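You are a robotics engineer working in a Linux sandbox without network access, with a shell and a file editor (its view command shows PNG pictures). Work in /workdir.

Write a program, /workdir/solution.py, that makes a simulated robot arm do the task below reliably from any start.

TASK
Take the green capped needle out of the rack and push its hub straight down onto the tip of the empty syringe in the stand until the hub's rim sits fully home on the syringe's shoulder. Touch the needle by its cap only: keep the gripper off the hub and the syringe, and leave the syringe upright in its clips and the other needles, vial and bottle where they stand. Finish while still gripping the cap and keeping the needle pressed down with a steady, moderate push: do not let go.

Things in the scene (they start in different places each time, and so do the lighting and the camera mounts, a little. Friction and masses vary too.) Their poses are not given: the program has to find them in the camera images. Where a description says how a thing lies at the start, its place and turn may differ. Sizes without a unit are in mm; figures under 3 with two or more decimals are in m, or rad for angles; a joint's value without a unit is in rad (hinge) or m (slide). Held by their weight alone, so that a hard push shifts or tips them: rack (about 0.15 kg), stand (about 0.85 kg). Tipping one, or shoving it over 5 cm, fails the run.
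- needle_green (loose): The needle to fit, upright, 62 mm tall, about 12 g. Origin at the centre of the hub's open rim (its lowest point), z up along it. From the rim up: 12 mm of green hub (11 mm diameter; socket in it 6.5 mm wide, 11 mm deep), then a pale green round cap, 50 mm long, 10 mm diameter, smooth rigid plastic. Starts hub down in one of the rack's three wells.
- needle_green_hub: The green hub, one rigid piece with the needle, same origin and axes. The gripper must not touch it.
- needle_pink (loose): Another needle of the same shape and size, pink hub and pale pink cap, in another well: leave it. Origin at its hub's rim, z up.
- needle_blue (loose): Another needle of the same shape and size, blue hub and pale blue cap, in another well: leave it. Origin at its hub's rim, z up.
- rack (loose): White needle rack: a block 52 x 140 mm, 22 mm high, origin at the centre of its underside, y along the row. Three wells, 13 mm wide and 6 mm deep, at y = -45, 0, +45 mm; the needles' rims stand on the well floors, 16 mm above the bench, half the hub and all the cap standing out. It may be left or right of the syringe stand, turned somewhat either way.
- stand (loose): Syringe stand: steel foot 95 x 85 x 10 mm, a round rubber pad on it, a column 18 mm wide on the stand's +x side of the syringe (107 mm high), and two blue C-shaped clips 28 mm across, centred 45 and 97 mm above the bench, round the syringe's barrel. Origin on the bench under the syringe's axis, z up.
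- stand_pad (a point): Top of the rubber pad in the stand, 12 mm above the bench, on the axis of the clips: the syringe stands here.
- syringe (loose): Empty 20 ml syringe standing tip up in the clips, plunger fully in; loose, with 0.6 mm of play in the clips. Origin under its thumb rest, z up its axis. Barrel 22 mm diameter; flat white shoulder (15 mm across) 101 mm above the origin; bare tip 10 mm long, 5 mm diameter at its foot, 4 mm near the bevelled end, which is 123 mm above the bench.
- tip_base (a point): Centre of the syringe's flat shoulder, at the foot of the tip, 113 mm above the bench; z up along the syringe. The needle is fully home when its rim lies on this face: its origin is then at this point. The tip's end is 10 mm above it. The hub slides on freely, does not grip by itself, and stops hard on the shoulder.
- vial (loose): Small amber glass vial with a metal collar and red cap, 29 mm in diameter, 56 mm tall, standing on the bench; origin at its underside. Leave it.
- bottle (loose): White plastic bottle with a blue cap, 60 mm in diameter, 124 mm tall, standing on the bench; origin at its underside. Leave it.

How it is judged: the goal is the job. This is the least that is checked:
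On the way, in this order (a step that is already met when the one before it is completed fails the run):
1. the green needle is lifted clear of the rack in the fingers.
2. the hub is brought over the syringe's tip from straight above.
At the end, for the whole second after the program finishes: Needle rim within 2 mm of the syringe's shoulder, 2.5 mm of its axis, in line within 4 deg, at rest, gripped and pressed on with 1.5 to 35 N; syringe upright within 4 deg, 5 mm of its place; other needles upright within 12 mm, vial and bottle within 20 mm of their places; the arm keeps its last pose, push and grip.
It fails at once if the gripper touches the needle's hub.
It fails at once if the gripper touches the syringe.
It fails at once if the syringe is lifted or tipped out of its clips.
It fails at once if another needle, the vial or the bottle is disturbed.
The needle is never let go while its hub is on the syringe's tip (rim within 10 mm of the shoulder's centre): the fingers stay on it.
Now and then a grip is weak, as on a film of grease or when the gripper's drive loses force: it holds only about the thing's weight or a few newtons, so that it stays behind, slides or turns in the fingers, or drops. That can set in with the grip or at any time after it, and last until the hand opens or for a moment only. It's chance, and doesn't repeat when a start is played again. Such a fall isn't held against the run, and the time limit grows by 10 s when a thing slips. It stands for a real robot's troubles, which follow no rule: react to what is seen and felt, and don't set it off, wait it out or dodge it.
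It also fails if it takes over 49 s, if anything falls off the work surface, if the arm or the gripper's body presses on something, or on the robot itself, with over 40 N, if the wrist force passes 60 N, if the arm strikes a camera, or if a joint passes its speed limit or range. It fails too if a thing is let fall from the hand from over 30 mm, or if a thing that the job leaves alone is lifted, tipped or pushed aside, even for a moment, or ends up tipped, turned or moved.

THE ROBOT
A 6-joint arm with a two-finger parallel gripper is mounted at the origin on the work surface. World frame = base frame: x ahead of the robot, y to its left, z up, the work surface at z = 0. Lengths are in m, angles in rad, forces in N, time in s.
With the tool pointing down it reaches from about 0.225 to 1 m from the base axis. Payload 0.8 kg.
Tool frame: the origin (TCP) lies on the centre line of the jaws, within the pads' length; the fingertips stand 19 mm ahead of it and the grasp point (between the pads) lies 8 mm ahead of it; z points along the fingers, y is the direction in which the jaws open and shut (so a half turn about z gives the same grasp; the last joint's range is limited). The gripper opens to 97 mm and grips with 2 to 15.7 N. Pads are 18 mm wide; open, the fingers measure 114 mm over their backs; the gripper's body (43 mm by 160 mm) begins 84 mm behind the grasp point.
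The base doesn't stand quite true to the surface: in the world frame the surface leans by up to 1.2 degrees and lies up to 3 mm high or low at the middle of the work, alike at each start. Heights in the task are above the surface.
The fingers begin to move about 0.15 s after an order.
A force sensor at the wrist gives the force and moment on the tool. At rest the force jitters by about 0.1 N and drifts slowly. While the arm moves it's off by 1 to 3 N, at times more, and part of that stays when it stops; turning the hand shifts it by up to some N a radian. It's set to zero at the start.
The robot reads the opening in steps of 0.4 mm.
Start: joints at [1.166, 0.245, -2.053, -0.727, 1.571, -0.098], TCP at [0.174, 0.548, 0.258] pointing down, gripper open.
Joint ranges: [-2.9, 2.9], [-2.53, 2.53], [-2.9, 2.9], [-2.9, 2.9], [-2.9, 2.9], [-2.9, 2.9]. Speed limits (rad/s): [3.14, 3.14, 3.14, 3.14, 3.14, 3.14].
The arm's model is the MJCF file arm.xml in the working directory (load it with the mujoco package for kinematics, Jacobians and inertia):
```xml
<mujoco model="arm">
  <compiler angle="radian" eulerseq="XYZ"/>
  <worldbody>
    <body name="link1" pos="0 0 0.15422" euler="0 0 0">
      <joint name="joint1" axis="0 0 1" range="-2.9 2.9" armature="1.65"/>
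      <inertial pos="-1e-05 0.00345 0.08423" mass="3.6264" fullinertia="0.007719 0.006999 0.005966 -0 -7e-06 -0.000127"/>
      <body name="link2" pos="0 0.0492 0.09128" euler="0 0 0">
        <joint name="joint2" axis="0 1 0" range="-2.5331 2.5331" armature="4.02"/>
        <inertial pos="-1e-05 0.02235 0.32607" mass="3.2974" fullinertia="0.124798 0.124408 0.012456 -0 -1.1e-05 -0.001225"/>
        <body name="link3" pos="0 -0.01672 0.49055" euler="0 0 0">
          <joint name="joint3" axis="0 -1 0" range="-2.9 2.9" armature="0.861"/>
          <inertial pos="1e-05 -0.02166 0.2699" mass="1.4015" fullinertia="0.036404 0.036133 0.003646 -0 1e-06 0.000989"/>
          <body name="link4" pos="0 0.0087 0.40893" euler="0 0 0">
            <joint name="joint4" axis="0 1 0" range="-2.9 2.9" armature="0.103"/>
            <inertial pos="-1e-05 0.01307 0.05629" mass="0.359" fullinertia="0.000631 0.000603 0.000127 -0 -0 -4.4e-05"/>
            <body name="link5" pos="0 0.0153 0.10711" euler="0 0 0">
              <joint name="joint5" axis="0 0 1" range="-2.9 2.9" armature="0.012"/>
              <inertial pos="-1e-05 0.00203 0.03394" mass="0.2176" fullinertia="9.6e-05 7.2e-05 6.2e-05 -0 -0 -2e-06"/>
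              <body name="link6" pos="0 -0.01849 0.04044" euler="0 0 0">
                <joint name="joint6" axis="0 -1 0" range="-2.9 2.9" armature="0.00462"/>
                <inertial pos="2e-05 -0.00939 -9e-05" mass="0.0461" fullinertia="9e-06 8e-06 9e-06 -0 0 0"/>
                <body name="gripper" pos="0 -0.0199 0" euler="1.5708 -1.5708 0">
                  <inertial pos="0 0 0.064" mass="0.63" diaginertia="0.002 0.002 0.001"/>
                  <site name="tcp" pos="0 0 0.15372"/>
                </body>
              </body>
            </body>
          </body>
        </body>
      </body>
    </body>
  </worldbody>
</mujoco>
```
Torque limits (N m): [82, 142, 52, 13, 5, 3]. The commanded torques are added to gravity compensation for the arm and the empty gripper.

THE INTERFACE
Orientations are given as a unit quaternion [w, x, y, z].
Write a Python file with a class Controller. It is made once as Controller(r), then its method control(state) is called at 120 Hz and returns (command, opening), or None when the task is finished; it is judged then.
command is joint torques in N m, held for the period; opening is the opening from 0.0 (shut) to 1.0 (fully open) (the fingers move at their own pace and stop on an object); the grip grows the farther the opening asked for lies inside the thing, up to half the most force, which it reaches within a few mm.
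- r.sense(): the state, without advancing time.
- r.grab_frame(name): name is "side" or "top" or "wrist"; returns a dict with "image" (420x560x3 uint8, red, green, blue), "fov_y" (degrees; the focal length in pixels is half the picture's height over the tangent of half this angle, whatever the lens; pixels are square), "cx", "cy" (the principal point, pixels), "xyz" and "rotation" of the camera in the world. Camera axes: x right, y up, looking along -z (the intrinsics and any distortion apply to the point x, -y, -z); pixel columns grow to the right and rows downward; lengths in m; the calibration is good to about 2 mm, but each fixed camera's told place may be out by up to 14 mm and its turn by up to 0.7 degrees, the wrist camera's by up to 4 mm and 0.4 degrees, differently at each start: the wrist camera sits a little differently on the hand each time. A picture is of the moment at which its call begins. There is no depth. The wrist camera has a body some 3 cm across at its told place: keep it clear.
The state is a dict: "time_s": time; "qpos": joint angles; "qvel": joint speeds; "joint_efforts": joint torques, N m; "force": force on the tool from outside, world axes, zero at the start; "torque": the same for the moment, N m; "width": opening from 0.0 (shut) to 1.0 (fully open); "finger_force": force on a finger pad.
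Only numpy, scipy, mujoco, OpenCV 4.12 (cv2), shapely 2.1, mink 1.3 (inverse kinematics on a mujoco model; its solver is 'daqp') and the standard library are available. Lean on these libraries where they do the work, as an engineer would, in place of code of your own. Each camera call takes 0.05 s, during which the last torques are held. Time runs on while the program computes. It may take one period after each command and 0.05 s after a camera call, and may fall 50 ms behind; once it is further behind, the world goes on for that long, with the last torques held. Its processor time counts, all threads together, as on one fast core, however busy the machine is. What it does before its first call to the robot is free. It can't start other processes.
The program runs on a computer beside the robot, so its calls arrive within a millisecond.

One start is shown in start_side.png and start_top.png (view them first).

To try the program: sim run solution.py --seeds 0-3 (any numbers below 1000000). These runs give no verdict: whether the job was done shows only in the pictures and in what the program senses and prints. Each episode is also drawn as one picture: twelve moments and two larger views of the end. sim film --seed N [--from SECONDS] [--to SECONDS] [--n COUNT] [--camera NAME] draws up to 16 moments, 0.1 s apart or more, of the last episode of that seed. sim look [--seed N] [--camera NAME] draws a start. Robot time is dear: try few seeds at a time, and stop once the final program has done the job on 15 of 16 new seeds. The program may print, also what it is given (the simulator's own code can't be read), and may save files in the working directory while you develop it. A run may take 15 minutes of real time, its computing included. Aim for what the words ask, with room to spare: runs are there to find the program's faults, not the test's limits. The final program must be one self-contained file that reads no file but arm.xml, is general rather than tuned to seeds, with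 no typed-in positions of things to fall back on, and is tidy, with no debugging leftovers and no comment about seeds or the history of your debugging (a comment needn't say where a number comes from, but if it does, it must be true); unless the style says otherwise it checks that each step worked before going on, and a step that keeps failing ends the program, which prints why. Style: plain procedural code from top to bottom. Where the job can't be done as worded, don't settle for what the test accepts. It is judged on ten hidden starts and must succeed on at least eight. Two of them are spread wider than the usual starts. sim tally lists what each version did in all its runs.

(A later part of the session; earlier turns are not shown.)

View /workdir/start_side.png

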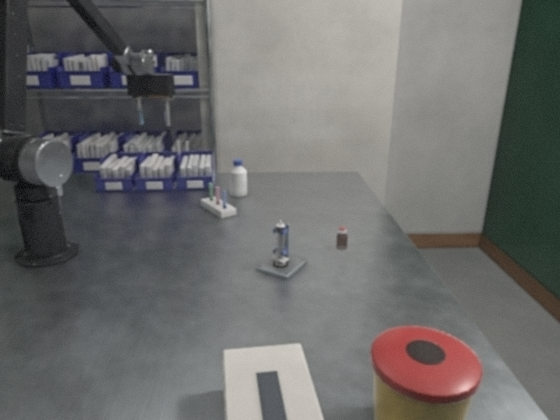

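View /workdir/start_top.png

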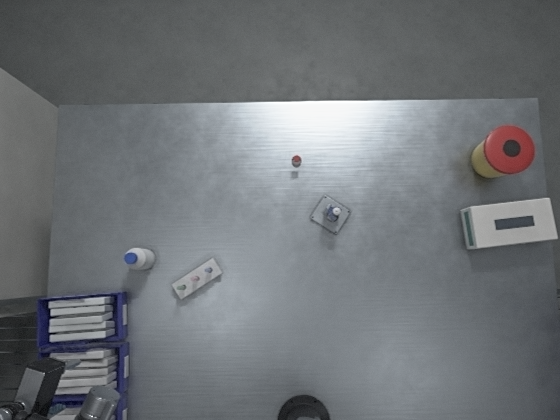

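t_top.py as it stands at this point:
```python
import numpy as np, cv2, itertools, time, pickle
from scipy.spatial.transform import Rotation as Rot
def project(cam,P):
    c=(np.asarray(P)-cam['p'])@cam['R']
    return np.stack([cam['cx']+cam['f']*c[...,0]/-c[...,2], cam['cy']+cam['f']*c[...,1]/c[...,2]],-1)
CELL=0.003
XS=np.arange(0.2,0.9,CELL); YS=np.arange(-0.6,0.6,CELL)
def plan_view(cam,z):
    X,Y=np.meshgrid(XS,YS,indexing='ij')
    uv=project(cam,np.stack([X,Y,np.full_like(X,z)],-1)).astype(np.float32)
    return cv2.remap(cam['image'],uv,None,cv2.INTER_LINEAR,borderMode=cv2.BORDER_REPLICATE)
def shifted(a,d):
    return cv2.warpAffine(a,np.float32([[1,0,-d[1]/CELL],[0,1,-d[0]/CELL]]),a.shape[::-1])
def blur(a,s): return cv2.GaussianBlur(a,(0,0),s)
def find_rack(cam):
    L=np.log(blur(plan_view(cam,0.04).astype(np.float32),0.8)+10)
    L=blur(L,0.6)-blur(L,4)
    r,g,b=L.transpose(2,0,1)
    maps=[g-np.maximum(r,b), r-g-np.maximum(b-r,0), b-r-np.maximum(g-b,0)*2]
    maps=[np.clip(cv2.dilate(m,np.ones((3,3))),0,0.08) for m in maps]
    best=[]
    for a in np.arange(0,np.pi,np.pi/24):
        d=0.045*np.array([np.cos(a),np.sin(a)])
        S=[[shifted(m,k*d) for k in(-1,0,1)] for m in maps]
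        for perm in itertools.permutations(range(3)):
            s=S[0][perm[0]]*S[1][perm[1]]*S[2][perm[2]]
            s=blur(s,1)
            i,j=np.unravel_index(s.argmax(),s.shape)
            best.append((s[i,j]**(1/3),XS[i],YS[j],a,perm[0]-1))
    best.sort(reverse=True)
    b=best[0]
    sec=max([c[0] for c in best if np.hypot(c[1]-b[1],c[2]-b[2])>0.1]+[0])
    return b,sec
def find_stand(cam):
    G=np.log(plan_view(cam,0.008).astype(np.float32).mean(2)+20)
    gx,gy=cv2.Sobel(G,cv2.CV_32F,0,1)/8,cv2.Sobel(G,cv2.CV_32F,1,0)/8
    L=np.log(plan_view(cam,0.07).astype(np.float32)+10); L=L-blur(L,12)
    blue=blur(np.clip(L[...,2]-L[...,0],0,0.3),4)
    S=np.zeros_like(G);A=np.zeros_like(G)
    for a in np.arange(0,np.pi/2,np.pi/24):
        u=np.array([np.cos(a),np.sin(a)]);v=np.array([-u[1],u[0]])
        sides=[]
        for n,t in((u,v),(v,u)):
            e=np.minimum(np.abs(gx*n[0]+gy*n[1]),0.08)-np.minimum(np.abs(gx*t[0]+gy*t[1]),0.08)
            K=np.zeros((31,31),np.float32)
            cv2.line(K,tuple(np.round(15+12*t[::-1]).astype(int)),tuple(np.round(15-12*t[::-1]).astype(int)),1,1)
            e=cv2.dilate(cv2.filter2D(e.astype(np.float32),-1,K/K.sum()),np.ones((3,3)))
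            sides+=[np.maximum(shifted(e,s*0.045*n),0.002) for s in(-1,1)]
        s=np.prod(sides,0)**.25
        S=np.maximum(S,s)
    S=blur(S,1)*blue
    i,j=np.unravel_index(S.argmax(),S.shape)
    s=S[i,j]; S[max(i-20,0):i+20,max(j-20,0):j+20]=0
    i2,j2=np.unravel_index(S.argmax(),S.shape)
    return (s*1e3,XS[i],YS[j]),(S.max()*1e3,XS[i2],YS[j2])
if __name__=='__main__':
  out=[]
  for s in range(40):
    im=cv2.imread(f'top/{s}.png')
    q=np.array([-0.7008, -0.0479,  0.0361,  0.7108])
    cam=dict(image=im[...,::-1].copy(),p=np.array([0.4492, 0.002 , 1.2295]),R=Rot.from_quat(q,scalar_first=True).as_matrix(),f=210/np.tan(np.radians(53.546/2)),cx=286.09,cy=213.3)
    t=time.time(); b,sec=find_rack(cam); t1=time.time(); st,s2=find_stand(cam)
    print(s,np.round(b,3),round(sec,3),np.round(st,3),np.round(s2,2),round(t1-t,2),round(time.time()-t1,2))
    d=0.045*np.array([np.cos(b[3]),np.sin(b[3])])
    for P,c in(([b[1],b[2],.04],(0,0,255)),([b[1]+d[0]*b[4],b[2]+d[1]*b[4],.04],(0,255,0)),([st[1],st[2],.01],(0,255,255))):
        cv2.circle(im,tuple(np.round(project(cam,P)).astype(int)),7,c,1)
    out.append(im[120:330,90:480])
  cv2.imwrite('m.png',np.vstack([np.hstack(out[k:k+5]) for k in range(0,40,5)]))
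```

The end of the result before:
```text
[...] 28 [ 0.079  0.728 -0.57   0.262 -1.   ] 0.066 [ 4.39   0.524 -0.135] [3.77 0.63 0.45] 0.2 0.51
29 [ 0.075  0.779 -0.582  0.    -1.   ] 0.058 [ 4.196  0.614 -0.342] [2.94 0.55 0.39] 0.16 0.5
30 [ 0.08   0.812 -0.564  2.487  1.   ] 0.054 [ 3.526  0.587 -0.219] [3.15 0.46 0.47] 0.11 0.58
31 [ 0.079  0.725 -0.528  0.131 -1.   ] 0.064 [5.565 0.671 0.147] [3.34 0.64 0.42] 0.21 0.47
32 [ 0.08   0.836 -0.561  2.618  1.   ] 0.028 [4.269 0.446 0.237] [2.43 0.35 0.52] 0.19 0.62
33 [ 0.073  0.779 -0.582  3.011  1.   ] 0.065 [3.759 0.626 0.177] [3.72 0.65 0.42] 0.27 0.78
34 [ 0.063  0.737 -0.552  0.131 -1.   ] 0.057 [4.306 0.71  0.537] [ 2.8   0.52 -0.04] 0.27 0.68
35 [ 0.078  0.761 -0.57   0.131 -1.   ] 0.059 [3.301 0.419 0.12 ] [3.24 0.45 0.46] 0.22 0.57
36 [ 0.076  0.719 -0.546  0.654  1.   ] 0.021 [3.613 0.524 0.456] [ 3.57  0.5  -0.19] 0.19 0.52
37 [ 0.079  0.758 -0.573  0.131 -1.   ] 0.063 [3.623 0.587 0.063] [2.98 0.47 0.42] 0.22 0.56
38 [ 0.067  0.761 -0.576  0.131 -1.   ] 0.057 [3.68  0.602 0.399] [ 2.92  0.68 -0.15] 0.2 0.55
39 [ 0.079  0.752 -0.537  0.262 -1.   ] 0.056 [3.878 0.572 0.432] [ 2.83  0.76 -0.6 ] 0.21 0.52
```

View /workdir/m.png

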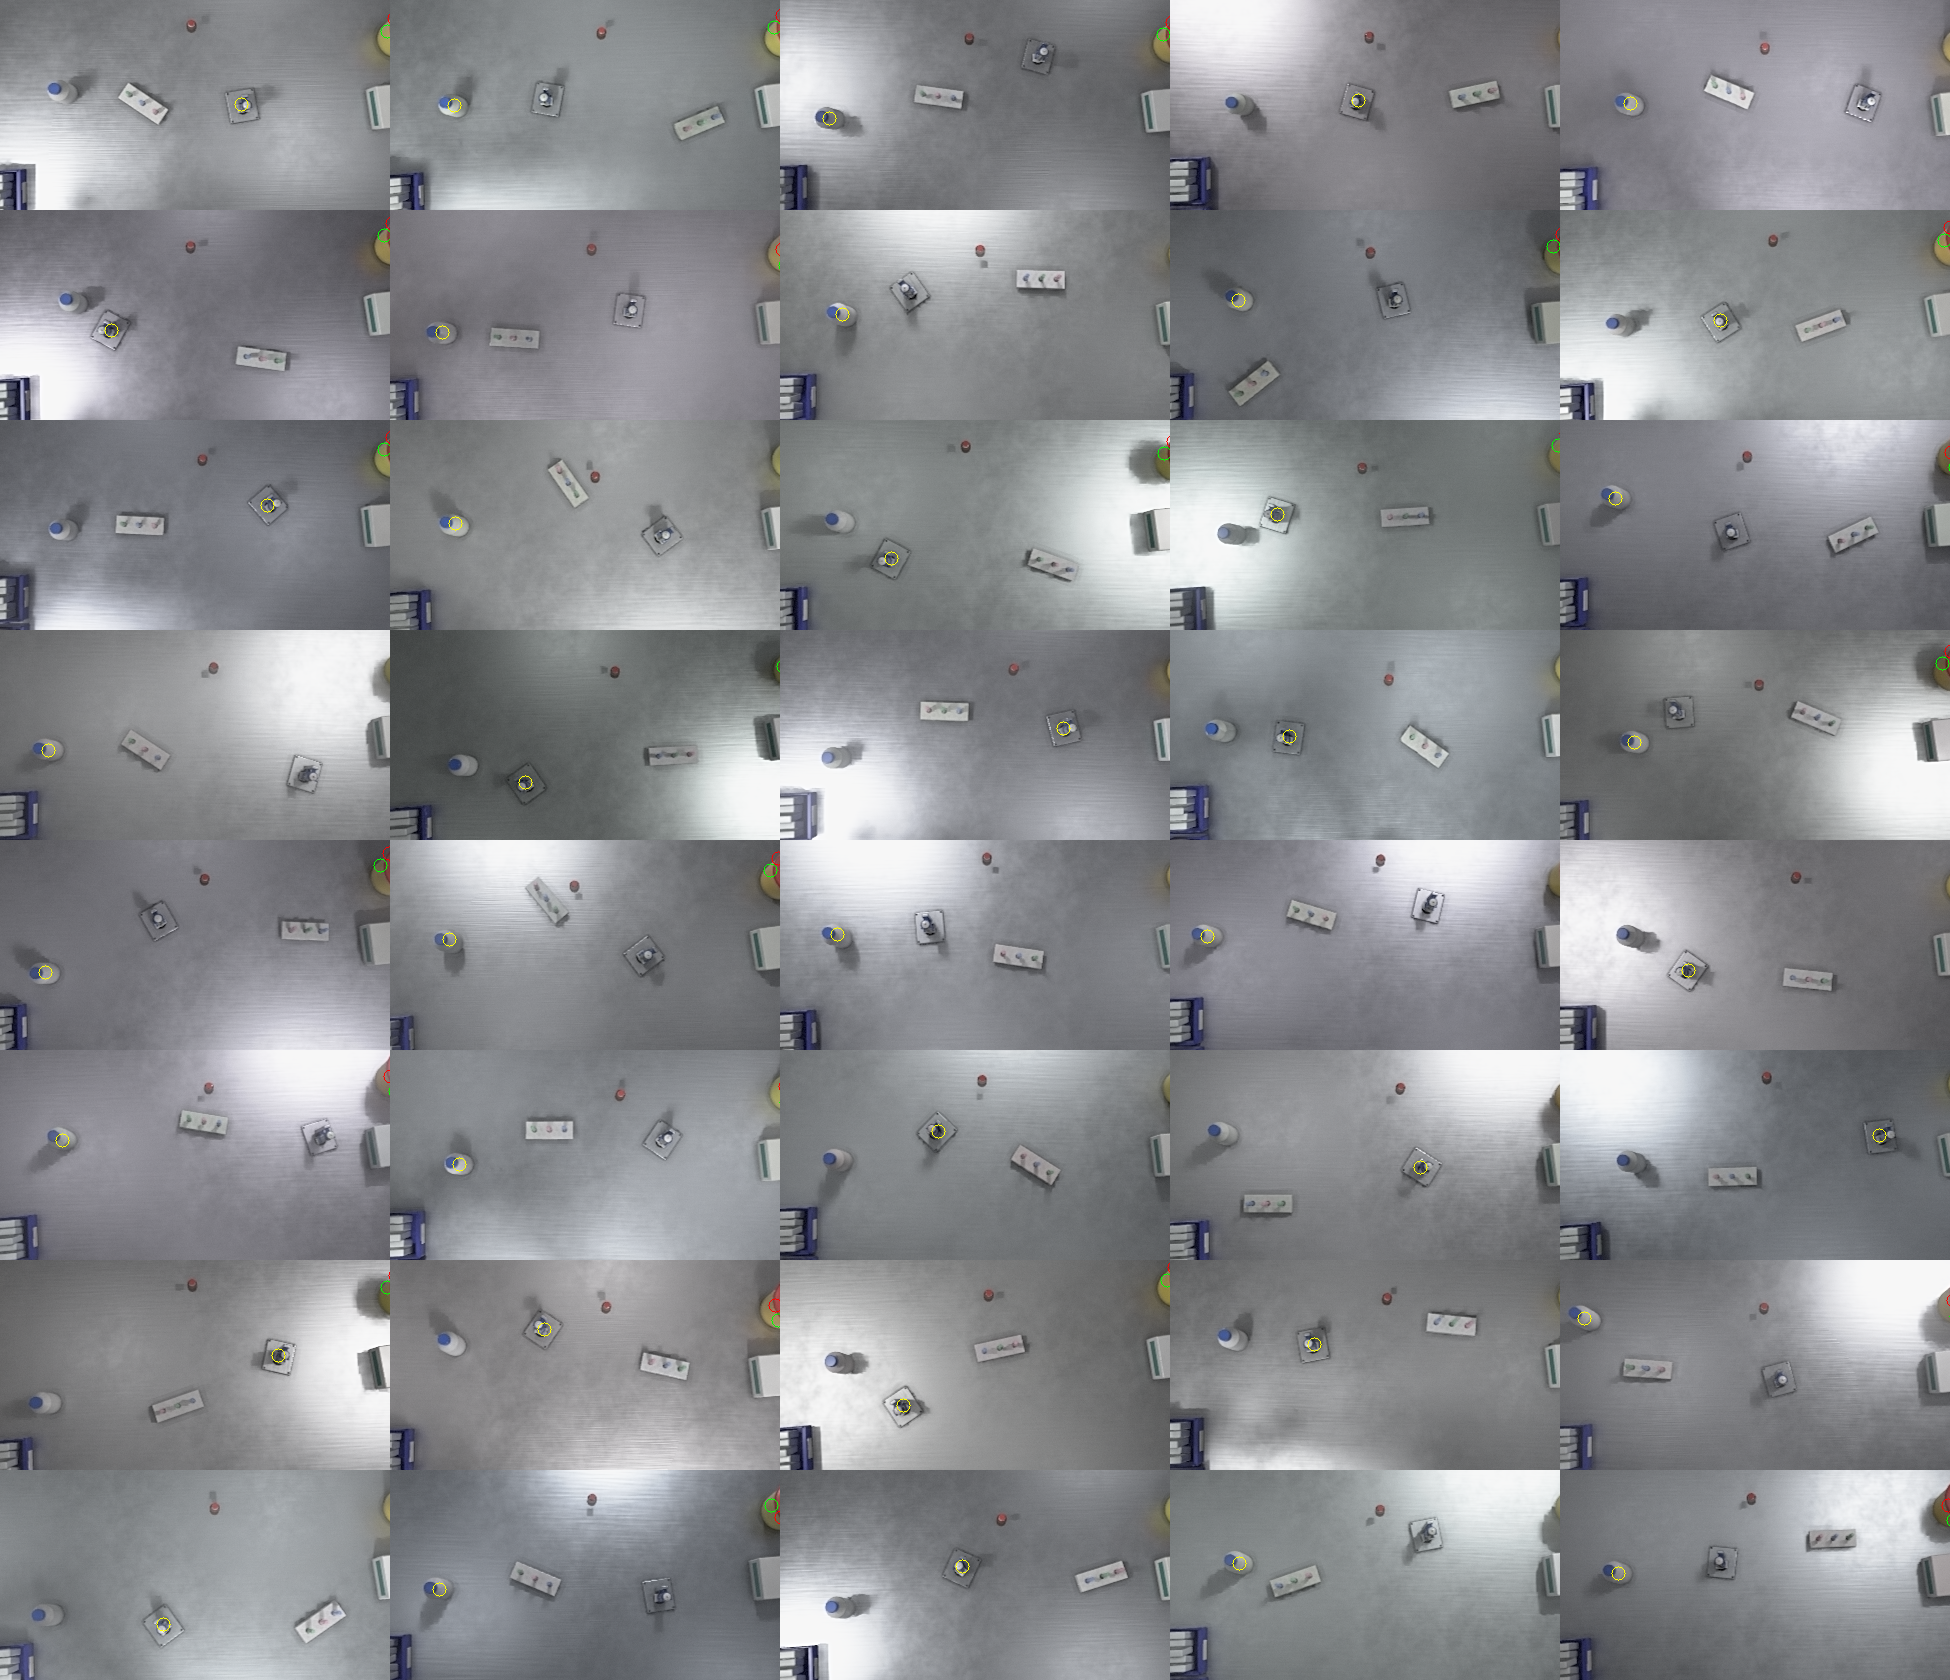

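```bash
cd /workdir; python - <<'E'
s=open('t_top.py').read()
a=s.index('def find_rack'); b=s.index("if __name__")
s=s[:a]+'''
def gaudy(view):
    L=np.log(view.astype(np.float32)+20)
    m=(L.max(2)-L.min(2)>0.4).astype(np.uint8)
    return cv2.dilate(cv2.morphologyEx(m,cv2.MORPH_OPEN,np.ones((6,6))),np.ones((17,17)))>0
def outline(view,length,width,angles):
    G=np.log(view.astype(np.float32).mean(2)+20)
    gx,gy=cv2.Sobel(G,cv2.CV_32F,0,1)/8,cv2.Sobel(G,cv2.CV_32F,1,0)/8
    for a in angles:
        u=np.float32([np.cos(a),np.sin(a)]);v=np.float32([-u[1],u[0]])
        eu,ev=[np.minimum(np.abs(gx*n[0]+gy*n[1]),0.06) for n in(u,v)]
        s=1
        for e,n,t,off,run in((eu-ev,u,v,length,width),(ev-eu,v,u,width,length)):
            e=cv2.dilate(e,np.ones((2,2)))
            K=np.zeros((45,45),np.float32)
            for k in np.linspace(-.42,.42,9)*run/CELL: K[tuple(np.round(22+k*t).astype(int))]+=1/9
            e=sum(shifted(e,k*run*t) for k in np.linspace(-.42,.42,7))/7
            e=np.maximum(cv2.dilate(e,np.ones((2,2)),anchor=(0,0)),0.001)
            s=s*shifted(e,off/2*n)*shifted(e,-off/2*n)
        yield a,np.sqrt(np.sqrt(s))
def shifted(a,d):
    return np.roll(a,(-round(d[0]/CELL),-round(d[1]/CELL)),(0,1))
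def find_rack(cam):
    view=plan_view(cam,0.035); ok=~gaudy(view)
    L=np.log(view.astype(np.float32)+10)
    L=blur(L,1)-blur(L,4)
    r,g,b=L.transpose(2,0,1)
    maps=[g-(r+b)/2, r-g, b-r]
    maps=[np.clip(cv2.dilate(m,np.ones((3,3))),0.002,0.08) for m in maps]
    best=[]
    for a,o in outline(plan_view(cam,0.022),.14,.052,np.arange(0,np.pi,np.pi/24)):
        d=0.045*np.array([np.cos(a),np.sin(a)])
        S=[[shifted(m,k*d) for k in(-1,0,1)] for m in maps]
        for perm in itertools.permutations(range(3)):
            s=S[0][perm[0]]*S[1][perm[1]]*S[2][perm[2]]*o**3*ok
            i,j=np.unravel_index(s.argmax(),s.shape)
            best.append((s[i,j]**(1/3)*1e3,XS[i],YS[j],a,perm[0]-1))
    best.sort(reverse=True)
    b=best[0]
    sec=max([c[0] for c in best if np.hypot(c[1]-b[1],c[2]-b[2])>0.1]+[0])
    return b,sec
def find_stand(cam):
    S=np.max([o for a,o in outline(plan_view(cam,0.008),.09,.09,np.arange(0,np.pi/2,np.pi/24))],0)
    view=plan_view(cam,0.06)
    L=np.log(view.astype(np.float32)+10)
    G=L.mean(2); busy=blur(np.minimum(np.abs(G-blur(G,2)),.2),4)
    L=L-blur(L,12)
    blue=blur(np.clip(L[...,2]-L[...,0],0,0.2),4)
    S=blur(S,1)*np.sqrt(blue*busy)*~gaudy(view)
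    i,j=np.unravel_index(S.argmax(),S.shape)
    s=S[i,j]; S[max(i-20,0):i+20,max(j-20,0):j+20]=0
    i2,j2=np.unravel_index(S.argmax(),S.shape)
    return (s*1e3,XS[i],YS[j]),(S.max()*1e3,XS[i2],YS[j2])
'''+s[b:]
open('t_top.py','w').write(s)
E
python t_top.py
```

View /workdir/m.png

```text
0 [3.393 0.569 0.18  0.916 1.   ] 1.425 [ 4.412  0.56  -0.111] [3.24 0.34 0.54] 0.29 0.11
1 [ 3.458  0.503 -0.306  1.963  0.   ] 1.274 [4.203 0.581 0.135] [1.71 0.23 0.51] 0.26 0.12
2 [3.492 0.587 0.132 1.44  1.   ] 1.265 [ 3.652  0.704 -0.165] [2.29 0.24 0.52] 0.23 0.12
3 [ 3.146  0.587 -0.297  1.702  0.   ] 1.155 [3.886 0.572 0.048] [2.99 0.28 0.59] 0.28 0.12
4 [3.312 0.605 0.105 1.178 1.   ] 0.927 [ 4.13   0.566 -0.291] [3.02 0.25 0.56] 0.22 0.1
5 [ 3.768  0.431 -0.162  1.44  -1.   ] 1.366 [5.243 0.521 0.273] [3.76 0.34 0.53] 0.22 0.09
6 [2.781 0.497 0.234 1.44  1.   ] 0.868 [ 3.108  0.575 -0.105] [2.   0.25 0.56] 0.14 0.06
7 [ 3.305  0.665 -0.168  1.571  0.   ] 1.149 [3.275 0.635 0.219] [2.56 0.27 0.53] 0.17 0.08
8 [3.459 0.368 0.351 2.225 1.   ] 1.144 [ 3.602  0.608 -0.057] [2.25 0.27 0.59] 0.16 0.07
9 [ 3.203  0.527 -0.165  1.833  1.   ] 1.452 [3.657 0.329 0.513] [3.22 0.55 0.13] 0.16 0.07
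10 [2.959 0.563 0.189 1.571 1.   ] 1.123 [ 4.767  0.617 -0.192] [2.58 0.38 0.53] 0.15 0.06
11 [ 3.33   0.686  0.075  0.654 -1.   ] 0.866 [ 3.652  0.53  -0.201] [2.42 0.25 0.52] 0.15 0.07
12 [ 2.631  0.443 -0.198  1.178  1.   ] 1.602 [5.191 0.467 0.273] [2.06 0.26 0.56] 0.16 0.07
13 [ 3.101  0.584 -0.09   1.571  0.   ] 1.01 [4.07  0.596 0.285] [2.49 0.29 0.5 ] 0.17 0.08
14 [ 3.444  0.527 -0.261  1.963 -1.   ] 1.074 [3.811 0.545 0.096] [2.1  0.29 0.55] 0.15 0.07
15 [3.326 0.521 0.171 1.047 1.   ] 0.867 [ 3.825  0.446 -0.291] [2.09 0.28 0.57] 0.16 0.07
16 [ 2.873  0.497 -0.228  1.571  0.   ] 2.072 [4.758 0.425 0.201] [2.34 0.28 0.48] 0.16 0.07
17 [3.294 0.635 0.114 1.571 0.   ] 1.21 [ 4.749  0.578 -0.234] [2.07 0.26 0.6 ] 0.16 0.07
18 [ 3.528  0.524 -0.144  0.916  1.   ] 1.118 [5.019 0.56  0.252] [2.88 0.29 0.56] 0.14 0.07
19 [ 2.684  0.611 -0.153  1.178 -1.   ] 1.742 [3.896 0.635 0.249] [2.2  0.29 0.51] 0.15 0.07
20 [ 2.673  0.596 -0.297  1.571  0.   ] 0.694 [3.572 0.638 0.135] [2.18 0.27 0.57] 0.16 0.07
21 [ 2.11   0.701  0.138  0.654 -1.   ] 1.078 [ 3.287  0.53  -0.15 ] [2.18 0.59 0.43] 0.17 0.07
22 [ 3.805  0.527 -0.102  1.44  -1.   ] 1.027 [4.089 0.623 0.159] [2.07 0.25 0.53] 0.15 0.07
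23 [3.127 0.653 0.183 1.309 1.   ] 0.88 [ 3.634  0.677 -0.162] [2.6  0.28 0.57] 0.16 0.07
24 [ 3.409  0.458 -0.126  1.44  -1.   ] 1.368 [4.855 0.491 0.222] [3.36 0.35 0.51] 0.16 0.08
25 [2.812 0.659 0.    1.44  1.   ] 0.823 [ 3.475  0.611 -0.339] [2.37 0.26 0.57] 0.19 0.08
26 [3.419 0.638 0.132 1.571 1.   ] 0.93 [ 3.245  0.608 -0.204] [2.72 0.27 0.56] 0.13 0.05
27 [ 3.477  0.53  -0.15   1.047 -1.   ] 1.191 [4.497 0.632 0.135] [2.7  0.28 0.59] 0.12 0.06
28 [ 3.977  0.425  0.309  1.571 -1.   ] 1.068 [ 4.528  0.524 -0.138] [2.29 0.26 0.56] 0.13 0.05
29 [ 3.315  0.5    0.09   1.571 -1.   ] 1.142 [ 5.061  0.614 -0.345] [2.2  0.25 0.55] 0.21 0.11
30 [3.149 0.443 0.075 1.833 0.   ] 1.429 [ 4.404  0.587 -0.219] [2.16 0.31 0.51] 0.22 0.07
31 [ 3.507  0.554 -0.204  1.309 -1.   ] 0.789 [5.191 0.674 0.15 ] [2.15 0.25 0.56] 0.13 0.07
32 [ 3.508  0.608 -0.048  1.833  0.   ] 1.444 [4.71  0.446 0.24 ] [3.86 0.35 0.52] 0.14 0.1
33 [ 3.89   0.677 -0.231  1.44   0.   ] 1.521 [4.62  0.626 0.177] [3.07 0.37 0.51] 0.26 0.08
34 [3.205 0.554 0.339 1.44  1.   ] 0.842 [ 3.773  0.521 -0.042] [2.16 0.26 0.57] 0.19 0.12
35 [ 3.322  0.422 -0.336  2.094  1.   ] 1.037 [3.97  0.416 0.12 ] [1.75 0.28 0.51] 0.2 0.08
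36 [3.167 0.551 0.171 1.178 1.   ] 0.926 [ 4.442  0.5   -0.189] [1.83 0.26 0.59] 0.17 0.09
37 [ 3.589  0.551 -0.345  1.833  0.   ] 1.728 [4.285 0.584 0.063] [3.99 0.31 0.5 ] 0.24 0.13
38 [3.208 0.545 0.231 1.833 0.   ] 0.879 [ 3.845  0.68  -0.153] [2.79 0.28 0.59] 0.24 0.09
39 [ 3.147  0.665 -0.204  1.571 -1.   ] 1.584 [3.568 0.605 0.123] [2.65 0.25 0.57] 0.19 0.07
```

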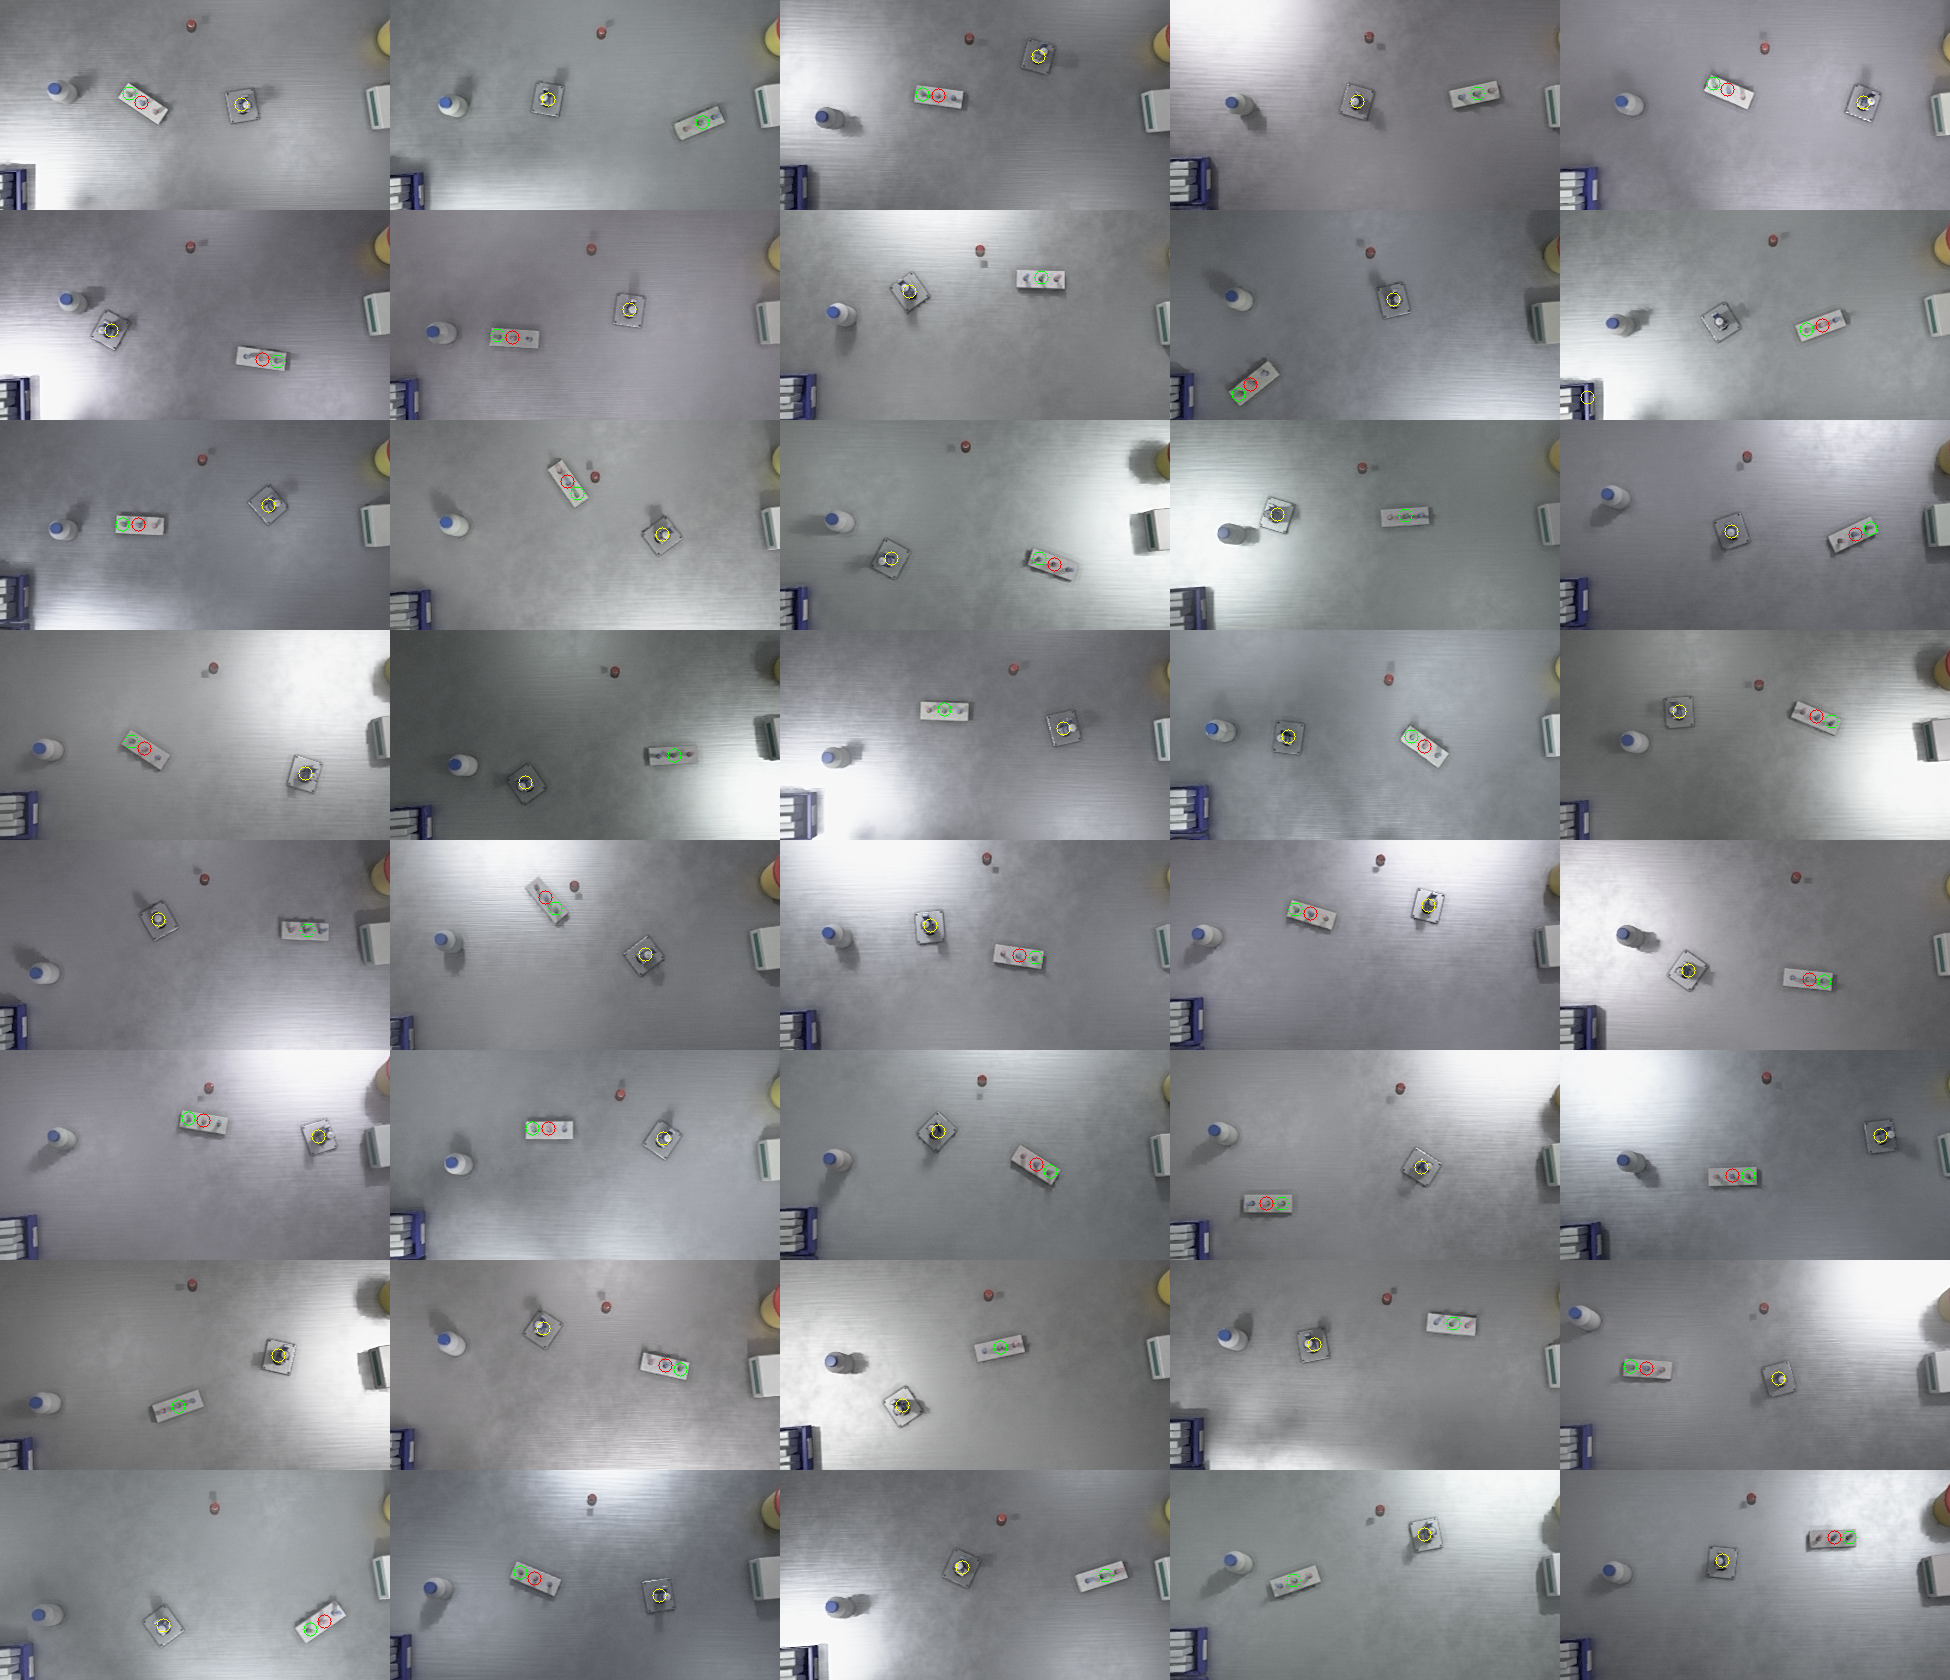

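```bash
cd /workdir; python - <<'E'
top=open('t_top.py').read().split("if __name__")[0]
open('probe1.py','w').write(top+'''
import mujoco
np.set_printoptions(precision=4,suppress=True)
m=mujoco.MjModel.from_xml_path('arm.xml'); m.opt.gravity[:]=0; d=mujoco.MjData(m)
DT=1/120
def fk(q):
    d.qpos[:]=q; mujoco.mj_kinematics(m,d); mujoco.mj_comPos(m,d)
    J=np.zeros((6,6)); mujoco.mj_jacSite(m,d,J[:3],J[3:],0)
    return d.site_xpos[0].copy(),d.site_xmat[0].reshape(3,3).copy(),J
def ik(p,R,q):
    q=q.copy()
    for _ in range(30):
        p0,R0,J=fk(q); e=np.r_[p-p0,Rot.from_matrix(R@R0.T).as_rotvec()]
        if np.abs(e).max()<1e-6: break
        q+=np.clip(np.linalg.solve(J,e),-.3,.3)
    return q
def down(y): return np.array([[np.cos(y),np.sin(y),0],[np.sin(y),-np.cos(y),0],[0,0,-1]])
class S: pass
s=S(); LOG=[]; FR=[]
def servo(q,v=np.zeros(6),a=np.zeros(6)):
    st=s.st; d.qpos[:]=st['qpos']; d.qvel[:]=v; mujoco.mj_forward(m,d)
    M=np.zeros((6,6)); mujoco.mj_fullM(m,M,d.qM) if hasattr(d,'qM') else mujoco.mj_fullM(m,d,M)
    e=q-st['qpos']; w=28
    s.I+=M@e*w**3*0.2*DT
    tau=M@(a+w*w*e+1.7*w*(v-st['qvel']))+d.qfrc_bias+s.I
    s.q=q
    LOG.append(np.r_[st['time_s'],q,v,a,st['qpos'],st['qvel'],tau,st['force'],st['torque'],st['width'],st['finger_force'],M@a+d.qfrc_bias,st['joint_efforts']])
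    s.st=yield tau,s.open
def movej(q1,T):
    q0=s.q; t0=s.st['time_s']
    while (u:=(s.st['time_s']-t0)/T)<1:
        yield from servo(q0+(q1-q0)*(10*u**3-15*u**4+6*u**5),(q1-q0)*30*u*u*(1-u)**2/T,(q1-q0)*60*u*(1-u)*(1-2*u)/T**2)
    s.q=q1
def wait(T):
    t0=s.st['time_s']
    while s.st['time_s']<t0+T: yield from servo(s.q)
def grab(n):
    st=s.r.sense(); f=s.r.grab_frame(n)
    c=dict(image=f['image'],p=np.array(f['xyz']),R=Rot.from_quat(f['rotation'],scalar_first=True).as_matrix(),f=210/np.tan(np.radians(f['fov_y']/2)),cx=f['cx'],cy=f['cy'],q=st['qpos'],name=n,t=st['time_s'])
    FR.append(c); s.st=s.r.sense(); return c
def go(p,y,T):
    yield from movej(ik(np.array(p),down(y),s.q),T); yield from wait(.4); grab('wrist')
def job():
    c=grab('top'); b,_=find_rack(c); st,_=find_stand(c); print(b,st)
    s.st=s.r.sense(); s.q=s.st['qpos'].copy()
    x,y=st[1:]; a=np.arctan2(y,x)
    yield from go([x,y,.25],a,1.8)
    yield from go([x,y,.17],a,.8)
    yield from go([x,y,.17],a+1.5,1.2)
    yield from go([x,y,.17],a-1.5,2)
    yield from go([x,y,.22],a,1.2)
    x,y=np.array(b[1:3])+b[4]*.045*np.array([np.cos(b[3]),np.sin(b[3])]); a=b[3]-np.pi/2
    s.open=.35
    yield from go([x,y,.2],a,1.5)
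    yield from go([x,y,.12],a,.8)
    yield from go([x,y,.12],a+1.57,1.2)
    yield from go([x,y,.12],a-1.57,2)
    s.open=0
    yield from go([x,y,.12],a,1.2)
    pickle.dump((FR,np.array(LOG)),open('d/p1.pkl','wb'))
class Controller:
    def __init__(c,r): s.r=r; s.I=np.zeros(6); s.open=1; c.g=None
    def control(c,st):
        try:
            if c.g is None: s.st=st; c.g=job(); return next(c.g)
            return c.g.send(st)
        except StopIteration: return None
''')
E
python -c "
import mujoco;print(mujoco.__version__);print(mujoco.mj_fullM.__doc__)
import probe1 as P,numpy as np
P.s.st=dict(qpos=np.zeros(6),qvel=np.zeros(6),time_s=0,force=np.zeros(3),torque=np.zeros(3),width=0,finger_force=0,joint_efforts=np.zeros(6));P.s.I=np.zeros(6);P.s.open=1;print(next(P.servo(np.zeros(6))))"
```

```text
3.10.0
mj_fullM(m: mujoco._structs.MjModel, d: mujoco._structs.MjData, dst: typing.Annotated[numpy.typing.NDArray[numpy.float64], "[m, n]", "flags.writeable", "flags.c_contiguous"]) -> None

Convert sparse inertia matrix into full (i.e. dense) matrix.

Traceback (most recent call last):
  File "<string>", line 4, in <module>
    P.s.st=dict(qpos=np.zeros(6),qvel=np.zeros(6),time_s=0,force=np.zeros(3),torque=np.zeros(3),width=0,finger_force=0,joint_efforts=np.zeros(6));P.s.I=np.zeros(6);P.s.open=1;print(next(P.servo(np.zeros(6))))
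                                                                                                                                                                                     ~~~~^^^^^^^^^^^^^^^^^^^^^^
  File "/workdir/probe1.py", line 89, in servo
    M=np.zeros((6,6)); mujoco.mj_fullM(m,M,d.qM) if hasattr(d,'qM') else mujoco.mj_fullM(m,d,M)
                       ~~~~~~~~~~~~~~~^^^^^^^^^^
TypeError: mj_fullM(): incompatible function arguments. The following argument types are supported:
    1. (m: mujoco._structs.MjModel, d: mujoco._structs.MjData, dst: typing.Annotated[numpy.typing.NDArray[numpy.float64], "[m, n]", "flags.writeable", "flags.c_contiguous"]) -> None

Invoked with: <mujoco._structs.MjModel object at 0x7faeafafec70>, array([[0., 0., 0., 0., 0., 0.],
       [0., 0., 0., 0., 0., 0.],
       [0., 0., 0., 0., 0., 0.],
       [0., 0., 0., 0., 0., 0.],
       [0., 0., 0., 0., 0., 0.],
       [0., 0., 0., 0., 0., 0.]]), array([ 1.6945,  6.648 , -0.0917,  1.3538, -1.0035,  0.0039,  0.1249,
       -0.0835,  0.1574,  0.0011,  0.0207,  0.0096, -0.0364,  0.0684,
        0.005 ,  0.0056,  0.    , -0.001 ,  0.001 , -0.001 , -0.    ])
```

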